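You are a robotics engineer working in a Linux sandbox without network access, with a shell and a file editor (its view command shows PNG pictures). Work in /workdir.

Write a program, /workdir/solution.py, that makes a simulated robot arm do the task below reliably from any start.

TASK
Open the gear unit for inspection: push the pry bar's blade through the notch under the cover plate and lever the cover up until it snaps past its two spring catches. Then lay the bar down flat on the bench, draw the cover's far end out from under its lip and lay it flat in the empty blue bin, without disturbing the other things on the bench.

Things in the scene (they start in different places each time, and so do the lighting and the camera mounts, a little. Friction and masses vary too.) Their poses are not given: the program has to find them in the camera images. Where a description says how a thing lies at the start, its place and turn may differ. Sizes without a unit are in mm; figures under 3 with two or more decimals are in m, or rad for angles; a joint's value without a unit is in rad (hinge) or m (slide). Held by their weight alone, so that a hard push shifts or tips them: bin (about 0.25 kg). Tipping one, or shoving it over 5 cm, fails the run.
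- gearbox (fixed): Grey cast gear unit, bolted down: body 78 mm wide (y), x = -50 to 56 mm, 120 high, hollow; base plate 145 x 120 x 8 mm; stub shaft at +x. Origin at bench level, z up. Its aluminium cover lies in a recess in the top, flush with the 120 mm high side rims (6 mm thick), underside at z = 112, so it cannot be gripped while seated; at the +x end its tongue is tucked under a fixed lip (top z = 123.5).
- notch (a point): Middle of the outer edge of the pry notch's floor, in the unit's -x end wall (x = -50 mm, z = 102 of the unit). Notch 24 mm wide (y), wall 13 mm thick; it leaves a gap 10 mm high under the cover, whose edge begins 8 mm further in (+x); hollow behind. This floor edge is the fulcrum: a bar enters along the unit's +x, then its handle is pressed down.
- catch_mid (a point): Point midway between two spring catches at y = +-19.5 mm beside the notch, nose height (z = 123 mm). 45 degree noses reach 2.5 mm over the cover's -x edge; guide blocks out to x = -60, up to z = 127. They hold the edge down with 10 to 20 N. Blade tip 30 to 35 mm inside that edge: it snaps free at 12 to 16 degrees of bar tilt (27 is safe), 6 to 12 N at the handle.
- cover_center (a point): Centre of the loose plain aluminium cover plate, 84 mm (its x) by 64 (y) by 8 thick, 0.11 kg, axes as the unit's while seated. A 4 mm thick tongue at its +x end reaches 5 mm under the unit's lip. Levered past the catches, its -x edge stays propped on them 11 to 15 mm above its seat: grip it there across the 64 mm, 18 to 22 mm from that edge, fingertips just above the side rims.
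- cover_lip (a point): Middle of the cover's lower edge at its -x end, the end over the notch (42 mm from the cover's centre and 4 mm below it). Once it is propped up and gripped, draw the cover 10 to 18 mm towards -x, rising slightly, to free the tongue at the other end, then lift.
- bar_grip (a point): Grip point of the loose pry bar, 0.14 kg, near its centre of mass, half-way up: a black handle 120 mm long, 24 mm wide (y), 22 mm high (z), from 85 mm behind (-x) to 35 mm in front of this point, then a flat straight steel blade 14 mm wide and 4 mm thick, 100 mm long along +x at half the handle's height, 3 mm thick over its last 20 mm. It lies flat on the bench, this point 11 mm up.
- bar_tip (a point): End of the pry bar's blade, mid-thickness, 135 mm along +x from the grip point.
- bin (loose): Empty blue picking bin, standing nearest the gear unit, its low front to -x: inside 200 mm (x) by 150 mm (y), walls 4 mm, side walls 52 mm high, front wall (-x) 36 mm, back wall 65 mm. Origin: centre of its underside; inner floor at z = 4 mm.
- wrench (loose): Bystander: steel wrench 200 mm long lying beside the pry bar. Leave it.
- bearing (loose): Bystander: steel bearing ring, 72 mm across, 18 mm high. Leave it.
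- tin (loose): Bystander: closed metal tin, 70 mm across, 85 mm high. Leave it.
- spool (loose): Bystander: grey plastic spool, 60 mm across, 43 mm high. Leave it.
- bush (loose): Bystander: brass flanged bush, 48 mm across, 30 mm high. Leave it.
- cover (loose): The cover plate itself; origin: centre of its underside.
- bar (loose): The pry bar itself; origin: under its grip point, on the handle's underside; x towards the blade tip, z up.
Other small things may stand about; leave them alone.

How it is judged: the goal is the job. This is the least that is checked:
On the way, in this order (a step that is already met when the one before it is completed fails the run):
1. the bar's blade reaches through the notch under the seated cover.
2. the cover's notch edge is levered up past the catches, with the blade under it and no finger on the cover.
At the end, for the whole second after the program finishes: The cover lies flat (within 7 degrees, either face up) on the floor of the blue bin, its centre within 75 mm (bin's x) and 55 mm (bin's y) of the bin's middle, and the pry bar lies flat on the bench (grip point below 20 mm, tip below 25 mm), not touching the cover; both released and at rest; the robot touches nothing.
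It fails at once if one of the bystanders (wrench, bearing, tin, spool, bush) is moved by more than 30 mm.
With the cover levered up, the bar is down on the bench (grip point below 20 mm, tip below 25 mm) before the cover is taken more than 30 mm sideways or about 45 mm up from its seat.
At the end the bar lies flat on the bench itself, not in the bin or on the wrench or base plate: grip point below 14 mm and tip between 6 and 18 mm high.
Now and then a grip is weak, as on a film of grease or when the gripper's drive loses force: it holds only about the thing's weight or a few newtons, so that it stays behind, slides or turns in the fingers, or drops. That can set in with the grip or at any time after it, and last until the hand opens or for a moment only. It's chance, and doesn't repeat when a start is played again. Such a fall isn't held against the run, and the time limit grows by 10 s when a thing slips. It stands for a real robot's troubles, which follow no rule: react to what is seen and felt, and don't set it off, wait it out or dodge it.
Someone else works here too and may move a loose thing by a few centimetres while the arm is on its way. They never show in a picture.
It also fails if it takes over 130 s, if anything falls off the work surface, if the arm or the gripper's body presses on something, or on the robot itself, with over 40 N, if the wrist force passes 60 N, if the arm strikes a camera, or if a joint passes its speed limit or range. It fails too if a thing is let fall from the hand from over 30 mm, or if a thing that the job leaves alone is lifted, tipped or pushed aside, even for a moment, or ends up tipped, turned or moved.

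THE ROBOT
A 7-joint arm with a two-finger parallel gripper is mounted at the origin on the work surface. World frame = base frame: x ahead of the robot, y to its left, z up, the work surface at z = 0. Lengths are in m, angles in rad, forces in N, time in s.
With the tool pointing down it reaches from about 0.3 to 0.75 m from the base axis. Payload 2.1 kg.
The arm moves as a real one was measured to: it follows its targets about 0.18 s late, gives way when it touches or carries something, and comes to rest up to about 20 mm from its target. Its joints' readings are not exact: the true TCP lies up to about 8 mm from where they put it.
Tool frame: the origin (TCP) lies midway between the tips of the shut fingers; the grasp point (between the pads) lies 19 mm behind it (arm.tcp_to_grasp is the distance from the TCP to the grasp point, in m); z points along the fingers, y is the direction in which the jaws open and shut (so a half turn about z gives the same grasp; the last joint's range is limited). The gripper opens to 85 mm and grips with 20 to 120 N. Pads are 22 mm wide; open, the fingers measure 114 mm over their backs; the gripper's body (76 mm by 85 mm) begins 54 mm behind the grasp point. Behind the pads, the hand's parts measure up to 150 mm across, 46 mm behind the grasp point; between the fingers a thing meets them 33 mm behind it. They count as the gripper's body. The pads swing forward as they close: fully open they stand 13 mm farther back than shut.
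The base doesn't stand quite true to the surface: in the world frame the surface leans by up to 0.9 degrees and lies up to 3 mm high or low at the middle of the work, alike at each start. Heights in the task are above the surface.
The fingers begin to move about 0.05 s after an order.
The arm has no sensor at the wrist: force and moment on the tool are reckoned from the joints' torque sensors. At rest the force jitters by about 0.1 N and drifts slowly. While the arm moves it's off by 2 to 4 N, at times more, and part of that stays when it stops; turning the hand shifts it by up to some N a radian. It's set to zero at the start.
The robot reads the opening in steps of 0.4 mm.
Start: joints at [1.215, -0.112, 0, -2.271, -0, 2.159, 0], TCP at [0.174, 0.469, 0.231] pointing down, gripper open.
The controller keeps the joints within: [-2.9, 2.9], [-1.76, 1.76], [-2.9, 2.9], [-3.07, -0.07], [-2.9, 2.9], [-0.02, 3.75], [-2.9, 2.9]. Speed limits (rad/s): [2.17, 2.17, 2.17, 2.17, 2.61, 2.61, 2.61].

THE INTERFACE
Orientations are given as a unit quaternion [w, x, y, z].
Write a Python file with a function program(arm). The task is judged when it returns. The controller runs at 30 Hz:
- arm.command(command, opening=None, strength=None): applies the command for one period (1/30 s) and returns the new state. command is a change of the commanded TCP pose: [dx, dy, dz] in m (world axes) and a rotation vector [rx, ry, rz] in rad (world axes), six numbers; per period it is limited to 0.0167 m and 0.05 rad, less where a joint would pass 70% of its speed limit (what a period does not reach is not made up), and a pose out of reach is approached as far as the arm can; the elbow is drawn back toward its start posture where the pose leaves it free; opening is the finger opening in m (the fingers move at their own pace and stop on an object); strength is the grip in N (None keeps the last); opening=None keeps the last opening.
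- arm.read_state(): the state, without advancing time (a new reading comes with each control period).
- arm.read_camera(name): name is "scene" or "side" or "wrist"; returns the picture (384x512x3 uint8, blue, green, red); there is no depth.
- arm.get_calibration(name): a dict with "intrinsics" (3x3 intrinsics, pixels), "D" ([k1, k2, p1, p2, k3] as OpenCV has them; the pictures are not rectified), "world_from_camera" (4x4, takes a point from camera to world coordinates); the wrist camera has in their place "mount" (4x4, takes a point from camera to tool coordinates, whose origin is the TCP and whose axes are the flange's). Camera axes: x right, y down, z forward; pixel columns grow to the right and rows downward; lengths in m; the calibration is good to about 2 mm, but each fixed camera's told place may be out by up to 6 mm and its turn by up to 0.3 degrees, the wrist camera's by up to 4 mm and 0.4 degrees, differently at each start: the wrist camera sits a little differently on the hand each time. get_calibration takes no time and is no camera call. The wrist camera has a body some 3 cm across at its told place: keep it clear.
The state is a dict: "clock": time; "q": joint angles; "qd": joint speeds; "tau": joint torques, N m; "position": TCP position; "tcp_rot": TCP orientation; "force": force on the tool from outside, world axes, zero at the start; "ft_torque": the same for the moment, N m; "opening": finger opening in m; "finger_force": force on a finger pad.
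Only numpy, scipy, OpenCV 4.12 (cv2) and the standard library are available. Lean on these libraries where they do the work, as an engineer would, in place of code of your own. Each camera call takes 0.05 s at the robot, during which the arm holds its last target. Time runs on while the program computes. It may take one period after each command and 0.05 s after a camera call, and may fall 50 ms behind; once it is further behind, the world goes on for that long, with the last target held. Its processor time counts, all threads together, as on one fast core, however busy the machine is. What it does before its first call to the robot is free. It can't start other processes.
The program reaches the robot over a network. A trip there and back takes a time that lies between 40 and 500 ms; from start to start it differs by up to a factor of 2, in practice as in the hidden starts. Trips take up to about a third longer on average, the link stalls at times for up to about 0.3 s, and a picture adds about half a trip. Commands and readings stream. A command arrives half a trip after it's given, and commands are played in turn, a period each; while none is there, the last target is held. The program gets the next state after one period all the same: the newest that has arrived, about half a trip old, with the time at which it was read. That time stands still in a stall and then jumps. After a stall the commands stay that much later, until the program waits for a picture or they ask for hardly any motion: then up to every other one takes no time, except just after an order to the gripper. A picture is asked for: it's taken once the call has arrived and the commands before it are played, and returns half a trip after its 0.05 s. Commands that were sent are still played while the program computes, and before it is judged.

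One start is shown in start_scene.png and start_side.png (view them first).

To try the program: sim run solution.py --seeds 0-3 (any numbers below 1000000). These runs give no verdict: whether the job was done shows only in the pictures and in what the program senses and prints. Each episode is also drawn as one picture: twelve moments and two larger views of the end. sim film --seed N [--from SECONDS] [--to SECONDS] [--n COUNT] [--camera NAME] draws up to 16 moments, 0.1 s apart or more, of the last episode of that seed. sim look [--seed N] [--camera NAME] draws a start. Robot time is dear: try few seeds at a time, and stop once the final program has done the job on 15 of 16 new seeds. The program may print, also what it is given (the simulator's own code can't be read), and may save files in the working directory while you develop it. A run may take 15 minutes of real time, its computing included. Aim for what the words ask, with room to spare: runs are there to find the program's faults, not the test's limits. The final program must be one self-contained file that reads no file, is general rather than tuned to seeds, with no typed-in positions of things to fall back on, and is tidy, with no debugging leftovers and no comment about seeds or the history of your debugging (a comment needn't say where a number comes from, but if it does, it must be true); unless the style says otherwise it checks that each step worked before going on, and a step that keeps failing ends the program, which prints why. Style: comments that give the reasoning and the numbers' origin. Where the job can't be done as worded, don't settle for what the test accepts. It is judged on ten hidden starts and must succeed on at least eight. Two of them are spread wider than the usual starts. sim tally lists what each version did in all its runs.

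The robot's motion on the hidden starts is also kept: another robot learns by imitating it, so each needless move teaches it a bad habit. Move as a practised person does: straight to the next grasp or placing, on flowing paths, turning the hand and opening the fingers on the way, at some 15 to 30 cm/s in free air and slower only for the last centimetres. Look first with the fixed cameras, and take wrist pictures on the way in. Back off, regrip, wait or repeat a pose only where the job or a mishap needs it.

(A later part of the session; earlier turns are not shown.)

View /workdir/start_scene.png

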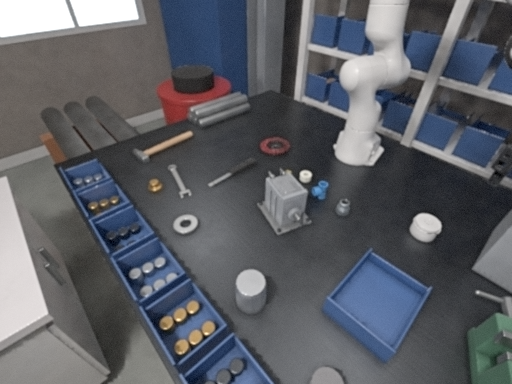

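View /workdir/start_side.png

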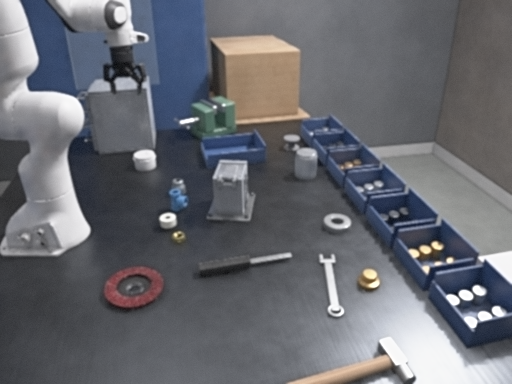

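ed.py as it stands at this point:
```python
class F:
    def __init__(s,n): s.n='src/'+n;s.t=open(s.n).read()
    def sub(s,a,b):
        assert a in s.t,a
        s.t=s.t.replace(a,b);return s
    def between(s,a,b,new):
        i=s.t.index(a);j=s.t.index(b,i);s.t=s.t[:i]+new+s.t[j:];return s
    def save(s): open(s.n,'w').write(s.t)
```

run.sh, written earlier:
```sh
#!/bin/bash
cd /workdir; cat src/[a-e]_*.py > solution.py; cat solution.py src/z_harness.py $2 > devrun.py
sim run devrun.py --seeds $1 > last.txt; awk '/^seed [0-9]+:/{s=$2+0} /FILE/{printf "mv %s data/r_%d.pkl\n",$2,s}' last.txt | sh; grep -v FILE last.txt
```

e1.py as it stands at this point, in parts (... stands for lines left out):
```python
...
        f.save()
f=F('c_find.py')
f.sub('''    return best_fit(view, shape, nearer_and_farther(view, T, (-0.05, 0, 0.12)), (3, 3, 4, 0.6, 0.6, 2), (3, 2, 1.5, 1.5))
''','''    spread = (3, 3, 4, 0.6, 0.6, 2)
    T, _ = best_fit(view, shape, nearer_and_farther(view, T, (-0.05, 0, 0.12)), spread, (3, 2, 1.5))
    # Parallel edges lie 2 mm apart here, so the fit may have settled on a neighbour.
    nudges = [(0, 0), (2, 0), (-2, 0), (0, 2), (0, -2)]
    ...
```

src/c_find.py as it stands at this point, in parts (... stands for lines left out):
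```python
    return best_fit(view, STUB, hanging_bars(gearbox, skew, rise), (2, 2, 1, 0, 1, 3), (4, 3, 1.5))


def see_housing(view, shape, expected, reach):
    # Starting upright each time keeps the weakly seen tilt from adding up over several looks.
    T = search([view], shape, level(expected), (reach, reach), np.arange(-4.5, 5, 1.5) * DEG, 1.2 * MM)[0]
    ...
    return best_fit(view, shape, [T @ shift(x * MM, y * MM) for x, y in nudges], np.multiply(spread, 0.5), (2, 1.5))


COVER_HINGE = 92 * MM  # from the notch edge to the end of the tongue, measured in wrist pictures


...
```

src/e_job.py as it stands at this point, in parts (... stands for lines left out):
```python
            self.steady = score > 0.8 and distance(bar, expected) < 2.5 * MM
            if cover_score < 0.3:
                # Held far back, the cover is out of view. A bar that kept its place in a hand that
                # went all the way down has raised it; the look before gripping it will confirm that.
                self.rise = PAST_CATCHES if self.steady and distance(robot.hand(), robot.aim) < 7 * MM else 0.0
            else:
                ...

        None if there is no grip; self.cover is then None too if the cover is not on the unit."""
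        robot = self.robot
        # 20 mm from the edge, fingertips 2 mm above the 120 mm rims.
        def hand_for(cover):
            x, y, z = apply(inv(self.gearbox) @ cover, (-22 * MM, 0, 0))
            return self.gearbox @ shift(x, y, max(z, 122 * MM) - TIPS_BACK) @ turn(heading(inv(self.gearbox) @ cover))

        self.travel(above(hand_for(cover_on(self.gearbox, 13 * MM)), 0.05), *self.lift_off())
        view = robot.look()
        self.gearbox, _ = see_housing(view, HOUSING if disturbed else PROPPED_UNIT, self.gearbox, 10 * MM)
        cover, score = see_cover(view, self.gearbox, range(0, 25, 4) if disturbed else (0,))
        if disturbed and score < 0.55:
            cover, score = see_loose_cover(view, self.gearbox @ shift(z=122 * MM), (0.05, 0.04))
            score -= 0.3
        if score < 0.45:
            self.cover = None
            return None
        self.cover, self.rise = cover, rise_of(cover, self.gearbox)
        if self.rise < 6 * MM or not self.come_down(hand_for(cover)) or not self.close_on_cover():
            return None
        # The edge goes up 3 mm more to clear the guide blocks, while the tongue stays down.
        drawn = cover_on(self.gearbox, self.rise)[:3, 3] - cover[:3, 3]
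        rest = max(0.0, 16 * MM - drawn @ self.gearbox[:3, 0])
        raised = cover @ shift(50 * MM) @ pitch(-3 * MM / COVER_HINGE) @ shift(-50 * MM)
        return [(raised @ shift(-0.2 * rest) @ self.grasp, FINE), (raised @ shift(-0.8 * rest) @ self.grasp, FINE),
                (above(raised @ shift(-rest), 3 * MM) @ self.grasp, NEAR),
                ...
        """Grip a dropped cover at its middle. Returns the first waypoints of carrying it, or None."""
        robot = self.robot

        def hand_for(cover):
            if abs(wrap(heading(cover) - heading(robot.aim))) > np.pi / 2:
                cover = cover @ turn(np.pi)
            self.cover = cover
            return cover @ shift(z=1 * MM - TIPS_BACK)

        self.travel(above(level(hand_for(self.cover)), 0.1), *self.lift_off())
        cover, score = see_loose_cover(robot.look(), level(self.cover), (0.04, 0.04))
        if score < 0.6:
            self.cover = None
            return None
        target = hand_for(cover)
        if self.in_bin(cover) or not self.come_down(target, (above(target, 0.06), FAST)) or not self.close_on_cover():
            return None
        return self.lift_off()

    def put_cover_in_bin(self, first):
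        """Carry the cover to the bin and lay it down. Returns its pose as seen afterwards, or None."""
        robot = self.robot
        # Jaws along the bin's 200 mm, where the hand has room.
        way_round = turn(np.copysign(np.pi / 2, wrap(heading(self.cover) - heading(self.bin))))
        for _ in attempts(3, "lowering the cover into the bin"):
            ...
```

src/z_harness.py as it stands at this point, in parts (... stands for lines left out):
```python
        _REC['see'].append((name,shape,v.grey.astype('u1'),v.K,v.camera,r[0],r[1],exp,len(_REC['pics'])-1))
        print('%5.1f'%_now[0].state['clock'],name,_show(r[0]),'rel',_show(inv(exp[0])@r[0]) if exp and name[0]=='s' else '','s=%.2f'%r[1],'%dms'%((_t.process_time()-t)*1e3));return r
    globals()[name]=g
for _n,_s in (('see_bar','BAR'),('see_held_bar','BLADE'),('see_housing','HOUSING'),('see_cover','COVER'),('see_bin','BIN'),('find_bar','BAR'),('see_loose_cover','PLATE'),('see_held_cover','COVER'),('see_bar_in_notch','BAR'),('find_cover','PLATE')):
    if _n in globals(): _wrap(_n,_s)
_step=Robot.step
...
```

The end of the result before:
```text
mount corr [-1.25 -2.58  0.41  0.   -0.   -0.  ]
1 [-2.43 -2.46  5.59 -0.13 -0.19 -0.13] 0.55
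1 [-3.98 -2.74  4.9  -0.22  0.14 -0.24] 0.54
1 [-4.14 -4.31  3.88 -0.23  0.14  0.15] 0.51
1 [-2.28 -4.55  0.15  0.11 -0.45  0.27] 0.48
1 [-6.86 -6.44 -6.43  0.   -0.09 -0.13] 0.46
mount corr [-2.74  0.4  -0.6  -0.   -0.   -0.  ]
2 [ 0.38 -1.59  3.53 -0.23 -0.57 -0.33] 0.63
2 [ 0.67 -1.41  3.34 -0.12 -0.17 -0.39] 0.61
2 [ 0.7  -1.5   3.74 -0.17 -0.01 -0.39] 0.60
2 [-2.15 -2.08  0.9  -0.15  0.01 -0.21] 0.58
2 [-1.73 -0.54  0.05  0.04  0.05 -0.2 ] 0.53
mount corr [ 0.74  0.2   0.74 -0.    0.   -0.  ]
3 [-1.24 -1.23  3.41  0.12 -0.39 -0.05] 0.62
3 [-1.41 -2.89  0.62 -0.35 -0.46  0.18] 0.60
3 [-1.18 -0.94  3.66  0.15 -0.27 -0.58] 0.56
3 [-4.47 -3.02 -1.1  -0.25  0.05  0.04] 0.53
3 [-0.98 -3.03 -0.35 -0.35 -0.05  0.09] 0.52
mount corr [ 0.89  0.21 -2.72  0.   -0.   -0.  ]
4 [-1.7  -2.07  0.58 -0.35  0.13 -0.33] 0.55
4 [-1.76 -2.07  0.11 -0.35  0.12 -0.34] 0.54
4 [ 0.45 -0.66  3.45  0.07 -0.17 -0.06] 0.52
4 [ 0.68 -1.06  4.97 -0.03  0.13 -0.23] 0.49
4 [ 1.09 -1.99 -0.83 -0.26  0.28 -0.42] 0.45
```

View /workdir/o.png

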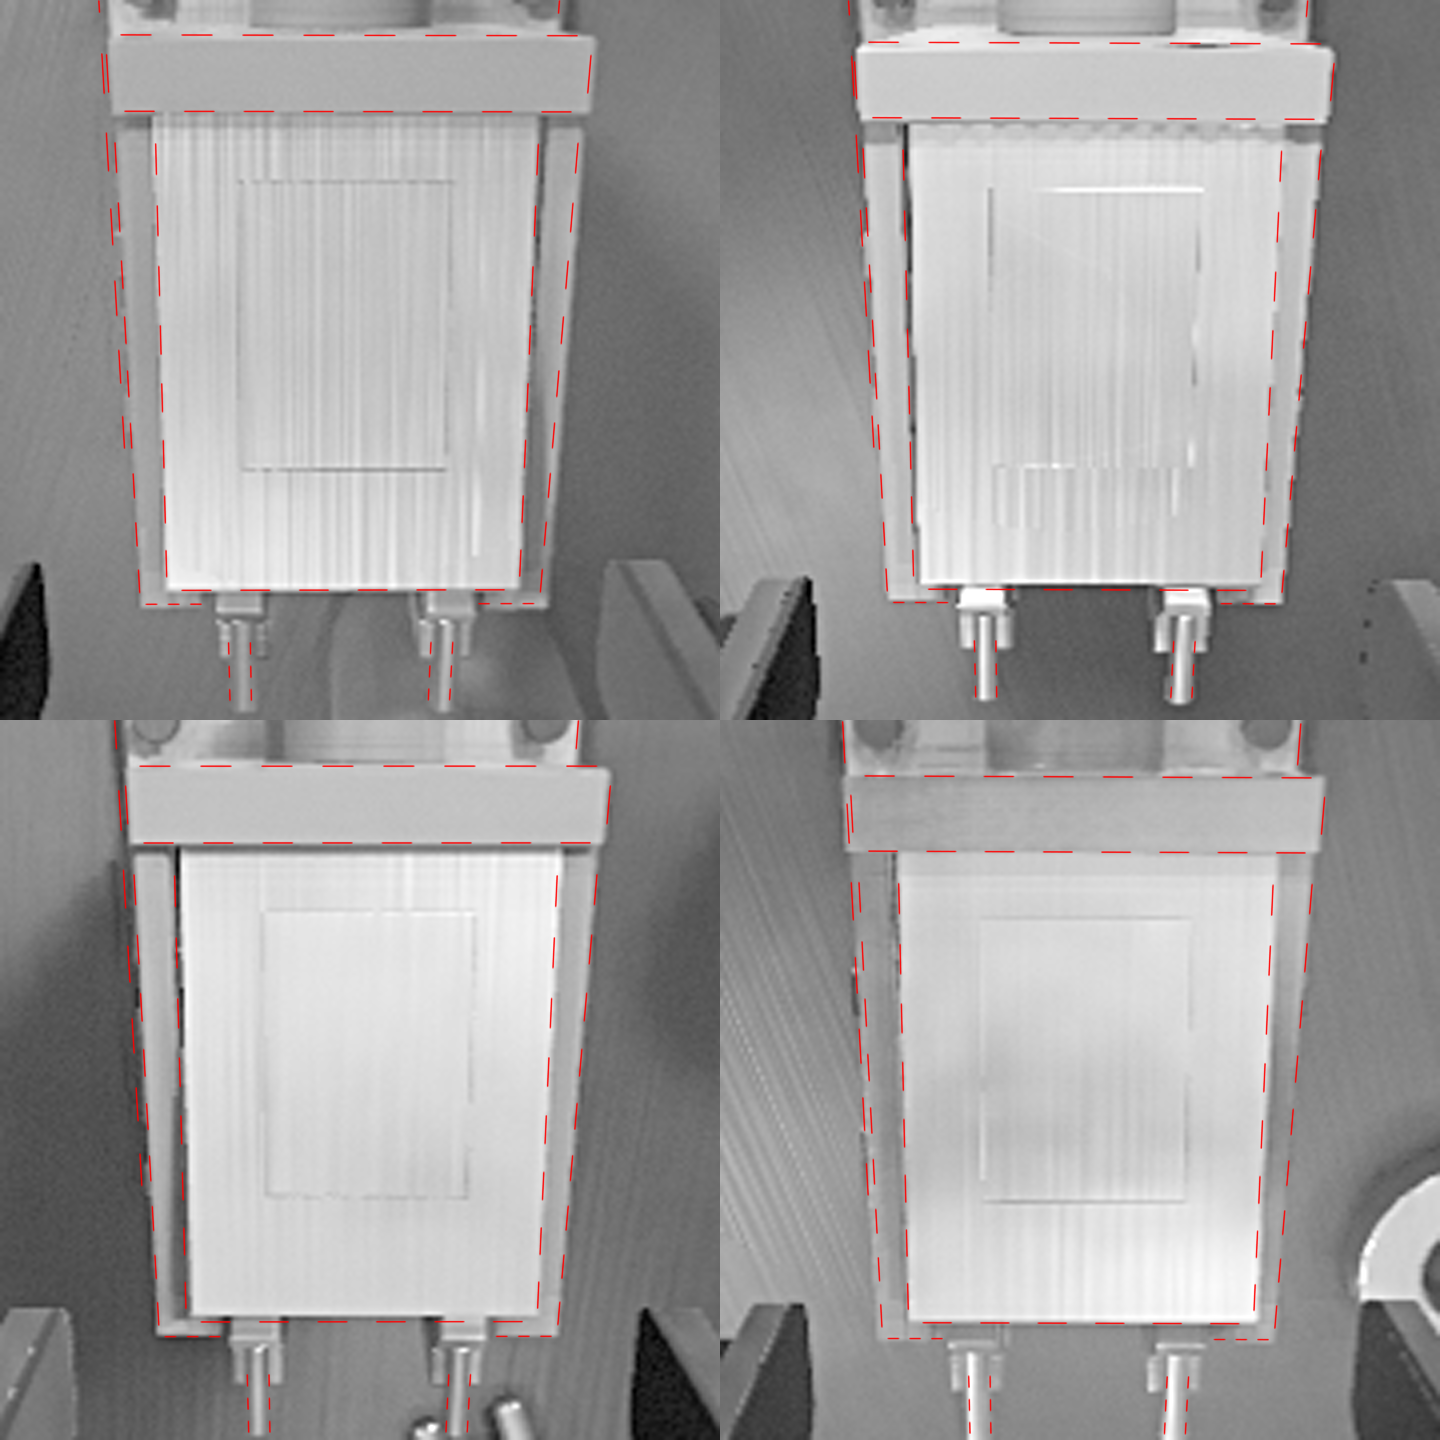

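```bash
cd /workdir; cat > e1.py <<'E'
from ed import F
f=F('c_find.py')
f.between("    spread = (3, 3, 4, 0.6, 0.6, 2)\n","COVER_HINGE =",'''    return best_fit(view, shape, nearer_and_farther(view, T, (-0.05, 0, 0.12)), HOUSING_SPREAD, (3, 2, 1.5, 1.5))


def see_propped_unit(view, expected):
    """From above, when the unit is already known to some mm; its parallel edges call for many starts."""
    steps = np.array([-2.5, 0, 2.5]) * MM
    guesses = [level(expected) @ shift(x, y, z) for x in steps for y in steps for z in (0, 4 * MM)]
    T, score = best_fit(view, PROPPED_UNIT, guesses, HOUSING_SPREAD)
    # Distance is what one picture tells worst, so the earlier height counts as much.
    return shift(z=(expected[2, 3] - T[2, 3]) / 2) @ T, score


''')
f.sub("def see_housing(","HOUSING_SPREAD = (3, 3, 4, 0.6, 0.6, 2)\n\n\ndef see_housing(")
f.save()
f=F('e_job.py')
f.between("        # 20 mm from the edge, fingertips","        if self.rise < 6 * MM or not self.come_down",'''
        def hand_for(cover):
            # 20 mm from the edge, fingertips at its underside but at least 2 mm above the 120 mm rims.
            x, y, z = apply(inv(self.gearbox) @ cover, (-22 * MM, 0, 0))
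            return self.gearbox @ shift(x, y, max(z, 122 * MM) - TIPS_BACK) @ turn(heading(inv(self.gearbox) @ cover))

        self.travel(above(hand_for(cover_on(self.gearbox, PAST_CATCHES)), 0.05), *self.lift_off())
        view = robot.look()
        if not disturbed:
            unit, score = see_propped_unit(view, self.gearbox)
            cover, disturbed = cover_on(unit, PAST_CATCHES), score < 0.4
        if disturbed:
            unit, _ = see_housing(view, HOUSING, self.gearbox, 10 * MM)
            cover, score = see_cover(view, unit, range(0, 25, 4))
            if score < 0.5:
                cover, score = see_loose_cover(view, unit @ shift(z=122 * MM), (0.05, 0.04))
                if score < 0.75:
                    self.cover = None
                    return None
        self.gearbox, self.cover, self.rise = unit, cover, rise_of(cover, unit)
''')
f.sub("went all the way down has raised it; the look before gripping it will confirm that.","went all the way down has raised it; if not, gripping the cover fails and tells so.")
f.save()
f=F('z_harness.py');f.sub("('see_bin','BIN')","('see_propped_unit','PROPPED_UNIT'),('see_bin','BIN')");f.save()
E
python3 e1.py; ./run.sh 1,4,0,7
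```

```text
seed 1: ran (31.17 s, 1.13 s of it while the program computed)
  peaks (forces smoothed over 0.04 s; joint_speed as a share of its limit): {'wrist_N': 12.85, 'joint_speed': 0.68}
  printed:
      1.1 find_bar [428.6, -185.8, -0.0, -0.0, -0.0, -32.7] rel  s=0.96 437ms
    plan along -60 lean 18 skew -18 gap 14
          look: off aim [-1.3, 1.5, 1.7, 0.0, -0.0, 0.1] qd 0.001 F [0.4, 4.9, 2.0] q7 -2.01 q4 -2.91 op 42.2
      5.6 see_bar [427.2, -188.7, -8.0, -0.0, -0.0, -32.1] rel [0.4, -3.2, -8.0, -0.0, -0.0, 0.6] s=1.30 54ms
          look: off aim [2.5, -2.9, -6.2, -0.3, -0.2, 0.5] qd 0.096 F [-3.3, 3.9, -0.9] q7 1.11 q4 -1.62 op 21.5
     11.6 see_held_bar [665.5, 36.8, 136.6, -0.2, 0.3, 93.2] rel [-0.0, -0.8, -0.0, 0.0, 0.0, -0.5] s=1.01 3ms
     11.6 see_housing [643.5, 153.6, 0.8, -0.1, -0.1, 108.8] rel [-3.7, -0.2, 0.8, -0.1, -0.1, -2.4] s=0.58 23ms
          look: off aim [-1.8, -3.2, -5.8, -0.7, 0.1, -0.0] qd 0.001 F [-3.3, 1.3, -2.5] q7 1.05 q4 -1.43 op 21.5
     15.6 see_housing [641.6, 159.8, -2.0, 0.1, 0.0, 109.3] rel [6.4, -0.1, -2.8, 0.1, 0.1, 0.5] s=0.60 15ms
     15.6 see_cover [641.7, 159.8, 110.0, 0.1, 0.0, 109.3] rel [0.0, 0.0, 112.0, 0.0, 0.0, 0.0] s=0.00 4ms
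          lever True steady True
          look: off aim [0.2, -0.8, 3.6, 0.1, 0.0, -0.1] qd 0.012 F [-4.2, 0.5, 4.3] q7 0.48 q4 -1.38 op 42.2
     19.3 see_bar [606.0, -92.2, -7.9, -0.0, 0.0, 133.8] rel [-6.3, -1.1, 0.1, -0.0, 0.0, -2.0] s=1.10 63ms
          look: off aim [-0.9, -1.1, 1.7, 0.0, -0.1, -0.1] qd 0.007 F [-4.6, 2.2, -0.0] q7 1.47 q4 -1.71 op 78.1
     22.1 see_propped_unit [646.0, 153.8, 2.1, -0.3, -0.3, 108.5] rel [-0.7, -2.4, 1.3, -0.3, -0.2, -0.3] s=0.59 35ms
          RISE 12.0
          look: off aim [-0.6, 0.4, -0.3, 0.1, 0.1, 0.1] qd 0.001 F [-2.8, 2.9, -1.3] q7 2.08 q4 -1.73 op 61.4
     26.4 see_bin [571.2, 397.6, 2.7, 0.0, 0.0, -0.0] rel [5.3, -8.1, 2.7, -0.0, 0.0, -0.0] s=0.62 7ms
     26.4 see_held_cover [564.6, 408.6, 146.2, 0.1, -0.9, 90.2] rel [2.6, 0.7, 1.5, 0.0, -0.9, 0.1] s=0.67 119ms
          look: off aim [0.8, -0.1, -0.2, 0.0, -0.0, 0.0] qd 0.003 F [-2.8, 3.9, -0.8] q7 2.05 q4 -1.75 op 78.1
     29.7 see_loose_cover [573.9, 397.9, 8.1, -0.0, 0.1, 90.2] rel [0.3, -2.7, 1.4, -0.0, 0.1, 0.2] s=1.13 23ms
    Done: the cover is in the bin and the bar on the bench.
seed 4: ran (29.9 s, 1.18 s of it while the program computed)
  peaks (forces smoothed over 0.04 s; joint_speed as a share of its limit): {'wrist_N': 16.83, 'joint_speed': 0.46}
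  printed:
      1.1 find_bar [385.7, -332.9, -0.0, 0.0, 0.0, -23.9] rel  s=1.00 432ms
    plan along 12 lean 18 skew 0 gap 203
          look: off aim [-0.1, 2.0, 2.5, 0.4, -0.4, -0.1] qd 0.062 F [3.2, -0.5, 1.1] q7 2.29 q4 -2.63 op 42.2
      6.7 see_bar [395.8, -334.0, -2.1, -0.0, -0.0, -23.5] rel [9.7, 3.1, -2.1, -0.0, -0.0, 0.5] s=1.27 55ms
          look: off aim [-0.8, -1.4, -2.3, -0.3, -0.3, 0.2] qd 0.001 F [2.4, 1.9, -0.4] q7 1.36 q4 -1.90 op 21.5
     11.3 see_held_bar [608.4, -145.3, 140.9, -0.3, 0.2, 73.3] rel [0.9, 0.3, 0.2, -0.0, -0.1, 0.0] s=1.09 4ms
     11.3 see_housing [670.5, 30.6, 1.5, -0.3, 0.1, 71.6] rel [1.7, -7.6, 1.5, -0.3, 0.1, -1.5] s=0.58 19ms
          look: off aim [-0.5, -2.2, -4.0, -0.3, 0.0, -0.1] qd 0.013 F [3.3, 2.2, -0.4] q7 1.03 q4 -1.88 op 21.5
     14.7 see_housing [670.6, 34.1, 2.1, -0.2, -0.3, 71.9] rel [3.4, 1.0, 0.6, 0.1, -0.3, 0.3] s=0.57 15ms
     14.7 see_cover [670.7, 34.7, 121.6, -0.2, 8.5, 71.9] rel [1.1, -0.4, 119.5, 0.0, 8.8, 0.1] s=0.53 19ms
          RISE 13.9
          lever True steady True
          look: off aim [2.8, -1.1, 3.1, -0.0, -0.4, -0.2] qd 0.003 F [4.3, 1.8, 0.9] q7 1.00 q4 -2.38 op 42.2
     18.3 see_bar [466.8, -154.5, -2.6, -0.0, 0.0, 71.1] rel [-0.9, -3.3, -0.4, -0.0, 0.0, -0.5] s=1.22 59ms
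          look: off aim [0.2, -1.7, -0.6, -0.4, 0.0, -0.1] qd 0.009 F [2.1, 2.0, 0.9] q7 1.96 q4 -1.71 op 78.1
     21.0 see_propped_unit [671.6, 29.0, 1.6, -0.2, 0.1, 71.4] rel [-1.1, -1.5, 0.2, 0.1, 0.0, -0.2] s=0.57 39ms
          RISE 12.0
          look: off aim [-0.6, 0.5, 0.1, 0.3, 0.1, 0.1] qd 0.005 F [4.1, 2.4, -1.0] q7 1.85 q4 -1.97 op 61.8
     25.1 see_bin [590.0, 255.1, 0.6, -0.0, 0.0, -0.7] rel [13.9, -3.9, 0.6, -0.0, 0.0, -0.8] s=0.64 7ms
     25.1 see_held_cover [574.9, 261.1, 146.9, 0.1, 0.9, 90.7] rel [1.7, 0.6, 1.6, 0.0, 1.3, 0.4] s=0.61 119ms
          look: off aim [1.3, -0.0, -0.3, -0.1, -0.0, -0.1] qd 0.007 F [4.0, 2.1, -1.4] q7 1.83 q4 -1.94 op 78.1
     28.4 see_loose_cover [592.6, 254.5, 6.1, 0.0, 0.1, 90.3] rel [-0.6, -2.5, 1.5, 0.0, 0.1, 1.0] s=1.10 23ms
    Done: the cover is in the bin and the bar on the bench.
seed 0: ran (32.42 s, 1.18 s of it while the program computed)
  peaks (forces smoothed over 0.04 s; joint_speed as a share of its limit): {'wrist_N': 26.55, 'joint_speed': 0.64}
  printed:
      1.2 find_bar [491.7, -297.5, 0.0, 0.0, 0.0, -53.0] rel  s=1.05 422ms
    plan along 12 lean 18 skew 0 gap 351
          look: off aim [-0.8, 1.4, 0.3, 0.4, 0.1, 0.0] qd 0.006 F [-3.9, -0.5, -1.0] q7 -2.59 q4 -2.44 op 42.2
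      6.3 see_bar [499.1, -298.6, -2.0, -0.0, -0.0, -52.9] rel [5.3, 5.2, -2.0, -0.0, -0.0, 0.1] s=1.27 54ms
          look: off aim [-0.3, -0.4, 0.0, 0.4, -0.3, -0.2] qd 0.013 F [-1.7, -7.5, -2.7] q7 1.30 q4 -2.70 op 21.5
     12.3 see_held_bar [386.9, -90.8, 142.7, -0.1, -0.4, 69.3] rel [0.5, 0.3, -0.2, -0.0, 0.1, 0.1] s=1.13 3ms
     12.3 see_housing [458.5, 84.8, -0.6, 0.1, 0.0, 69.0] rel [4.7, -4.6, -0.6, 0.1, 0.0, -0.4] s=0.63 19ms
          look: off aim [-0.4, -2.2, -2.3, -0.4, -0.1, 0.2] qd 0.035 F [-2.9, -5.7, -5.0] q7 0.64 q4 -2.62 op 21.5
     15.9 see_housing [457.9, 89.9, 1.1, -0.0, -0.2, 70.6] rel [4.5, 2.4, 1.7, -0.1, -0.2, 1.5] s=0.56 19ms
     15.9 see_cover [458.6, 89.0, 121.8, 0.1, 9.5, 71.2] rel [-0.3, -1.0, 120.7, 0.1, 9.7, 0.6] s=0.57 20ms
          RISE 15.8
          lever True steady True
          look: off aim [1.4, -0.2, 0.3, 0.0, 0.1, 0.2] qd 0.024 F [-2.8, -5.4, -0.3] q7 1.47 q4 -2.26 op 42.2
     19.6 see_bar [530.5, -170.5, -0.9, 0.0, -0.0, 38.6] rel [1.8, -1.7, 1.1, 0.0, -0.0, -0.4] s=1.24 59ms
          look: off aim [-0.3, -1.9, 0.5, -0.3, 0.2, -0.0] qd 0.014 F [-1.3, -7.4, -0.2] q7 2.05 q4 -2.49 op 78.1
     22.5 see_propped_unit [459.7, 82.7, -0.1, 0.0, 0.1, 69.1] rel [-1.5, -1.9, 0.5, -0.0, 0.1, 0.1] s=0.59 35ms
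          RISE 12.0
          look: off aim [1.6, -0.7, -1.9, -0.2, 0.1, 0.1] qd 0.008 F [-0.7, -7.4, -2.2] q7 2.37 q4 -1.99 op 61.4
     27.2 see_bin [482.1, 448.0, 1.5, 0.0, -0.0, -7.2] rel [11.4, 4.5, 1.5, 0.0, -0.0, -0.8] s=0.63 7ms
     27.2 see_held_cover [471.6, 445.4, 143.2, 0.0, 2.4, 83.7] rel [1.2, 0.5, 0.2, -0.0, 2.2, 0.1] s=0.67 127ms
          look: off aim [0.2, 0.7, -0.0, 0.1, 0.1, 0.0] qd 0.016 F [-1.3, -7.1, -1.1] q7 2.35 q4 -1.97 op 78.1
     30.9 see_loose_cover [486.6, 450.8, 7.4, -0.0, 0.1, 82.7] rel [3.3, -4.1, 1.9, -0.0, 0.1, -0.1] s=1.14 26ms
    Done: the cover is in the bin and the bar on the bench.
seed 7: ran (30.43 s, 1.18 s of it while the program computed)
  peaks (forces smoothed over 0.04 s; joint_speed as a share of its limit): {'wrist_N': 18.98, 'joint_speed': 0.64}
  printed:
      1.1 find_bar [458.8, -196.1, 0.0, 0.0, -0.0, -49.2] rel  s=1.06 432ms
    plan along 12 lean 18 skew 0 gap 176
          look: off aim [-1.5, 0.9, 1.3, 0.1, 0.1, 0.3] qd 0.079 F [-0.7, 1.0, 0.9] q7 -2.16 q4 -2.65 op 42.2
      5.9 see_bar [462.5, -204.5, -1.1, -0.0, -0.0, -48.0] rel [8.8, -2.7, -1.1, -0.0, -0.0, 1.2] s=1.28 50ms
          look: off aim [1.3, 0.1, -2.8, 0.2, 0.1, -0.6] qd 0.028 F [-2.0, -2.5, -2.5] q7 1.33 q4 -2.27 op 21.5
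     12.1 see_held_bar [531.5, -16.4, 140.4, 0.1, -0.2, 77.8] rel [0.3, 0.0, 0.3, 0.0, -0.1, 0.1] s=1.09 4ms
     12.1 see_housing [576.0, 158.6, 2.7, -0.4, 0.0, 77.8] rel [-3.4, -9.1, 2.7, -0.4, 0.0, -0.5] s=0.69 23ms
          look: off aim [-0.8, -0.9, -2.2, -0.2, -0.3, 0.4] qd 0.017 F [-4.2, -2.5, -1.6] q7 0.83 q4 -2.22 op 21.5
     15.6 see_housing [574.8, 161.1, 4.0, -0.1, 0.1, 78.5] rel [2.2, 1.7, 1.3, 0.2, 0.0, 0.6] s=0.67 19ms
     15.6 see_cover [575.2, 162.3, 124.7, -0.1, 10.1, 78.6] rel [1.1, -0.4, 120.7, 0.0, 10.0, 0.1] s=0.50 19ms
          RISE 16.0
          lever True steady True
          look: off aim [0.3, -0.3, 1.2, -0.0, -0.1, 0.6] qd 0.003 F [-2.5, -2.2, 1.1] q7 1.09 q4 -2.11 op 42.2
     18.8 see_bar [558.8, -108.2, 1.7, -0.0, 0.0, 77.8] rel [-1.8, -1.2, 2.8, -0.0, 0.0, -0.1] s=1.31 59ms
          look: off aim [-1.3, -1.0, 1.0, -0.2, 0.1, 0.3] qd 0.037 F [-2.7, -2.0, 1.0] q7 2.05 q4 -2.04 op 78.1
     21.4 see_propped_unit [578.4, 156.0, 3.1, -0.5, 0.1, 77.8] rel [-2.0, -2.9, 0.4, -0.2, 0.0, -0.0] s=0.61 38ms
          RISE 12.0
          look: off aim [0.5, -0.2, 0.4, 0.1, 0.1, 0.0] qd 0.012 F [-2.3, -2.9, 0.2] q7 2.24 q4 -2.09 op 61.8
     25.7 see_bin [487.5, 388.3, 1.7, -0.0, 0.0, -3.5] rel [10.9, -2.6, 1.7, 0.0, 0.0, 2.0] s=0.68 7ms
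     25.7 see_held_cover [477.0, 394.9, 148.6, 0.1, -0.2, 85.3] rel [3.0, 0.7, 3.2, 0.0, -0.1, 0.8] s=0.70 119ms
          look: off aim [0.7, 0.1, -0.9, -0.0, 0.0, -0.0] qd 0.007 F [-2.6, -1.4, -1.9] q7 2.16 q4 -2.08 op 78.1
     29.0 see_loose_cover [490.6, 390.0, 7.3, -0.0, 0.1, 87.9] rel [1.8, -3.0, 1.6, -0.0, 0.1, 1.4] s=1.09 26ms
    Done: the cover is in the bin and the bar on the bench.
seed 0 drawn, picture: /workdir/pics/film_65_0.png
seed 1 drawn, picture: /workdir/pics/film_65_1.png
seed 4 drawn, picture: /workdir/pics/film_65_4.png
seed 7 drawn, picture: /workdir/pics/film_65_7.png
4 run
```

View /workdir/pics/film_65_1.png

```bash
cd /workdir; cat pl.py vr.py; python3 pl.py 0; python3 vr.py 1
```

View /workdir/o2.png

View /workdir/o.png

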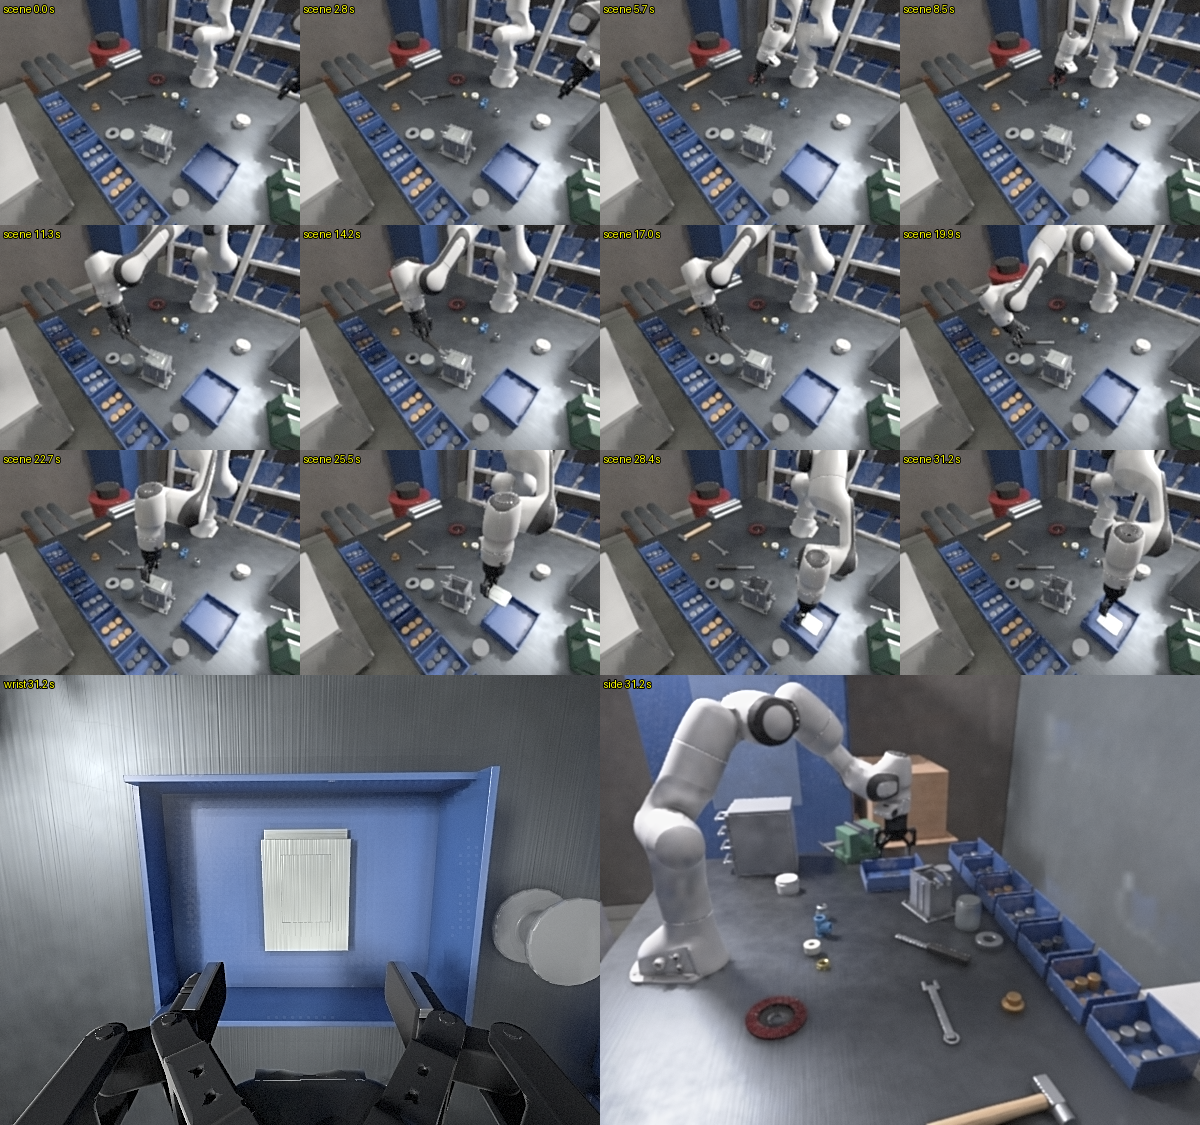

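```text
from dev import *
from plot import plot
import sys
exec(open('src/d_robot.py').read())
R=pickle.load(open('data/r_%s.pkl'%sys.argv[1],'rb'));S=R['steps']
if len(sys.argv)>2: S=[s for s in S if float(sys.argv[2])<s[1]['clock']<float(sys.argv[3])]
t=[s[1]['clock'] for s in S];A=np.array([coordinates(s[0]) for s in S]);M=np.array([coordinates(kinematics(s[1]['q'])[0]) for s in S]);C=np.array([coordinates(kinematics(s[4])[0]) for s in S])
plot([('xyz'[i]+' aim/meas/cmd',np.c_[A[:,i],M[:,i],C[:,i]]*1e3) for i in range(3)]+[('pitch',np.c_[A[:,4],M[:,4],C[:,4]]/DEG),('force',[s[1]['force'] for s in S]),('opening,ff',[[s[1]['opening']*1e3,s[1]['finger_force']] for s in S]),('speed',[np.linalg.norm((kinematics(s[1]['q'])[1]@s[1]['qd'])[:3]) for s in S])],'o2.png',x=t)
from dev import *
import sys
ims=[]
for seed in sys.argv[1:]:
    R=pickle.load(open('data/r_%s.pkl'%seed,'rb'))
    for k,p in enumerate(R['pics']):
        if k<3: continue
        S=[s for s in R['see'] if s[8]==k];v=View(p[1],p[4],S[0][4] if S else np.eye(4))
        im=draw(v,[(globals()[s[1]],s[5]) for s in S],1.25);cv2.putText(im,'%s t=%.1f'%(seed,p[3]['clock']),(5,20),0,.6,(0,255,255));ims.append(im)
mont(ims,3)
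```

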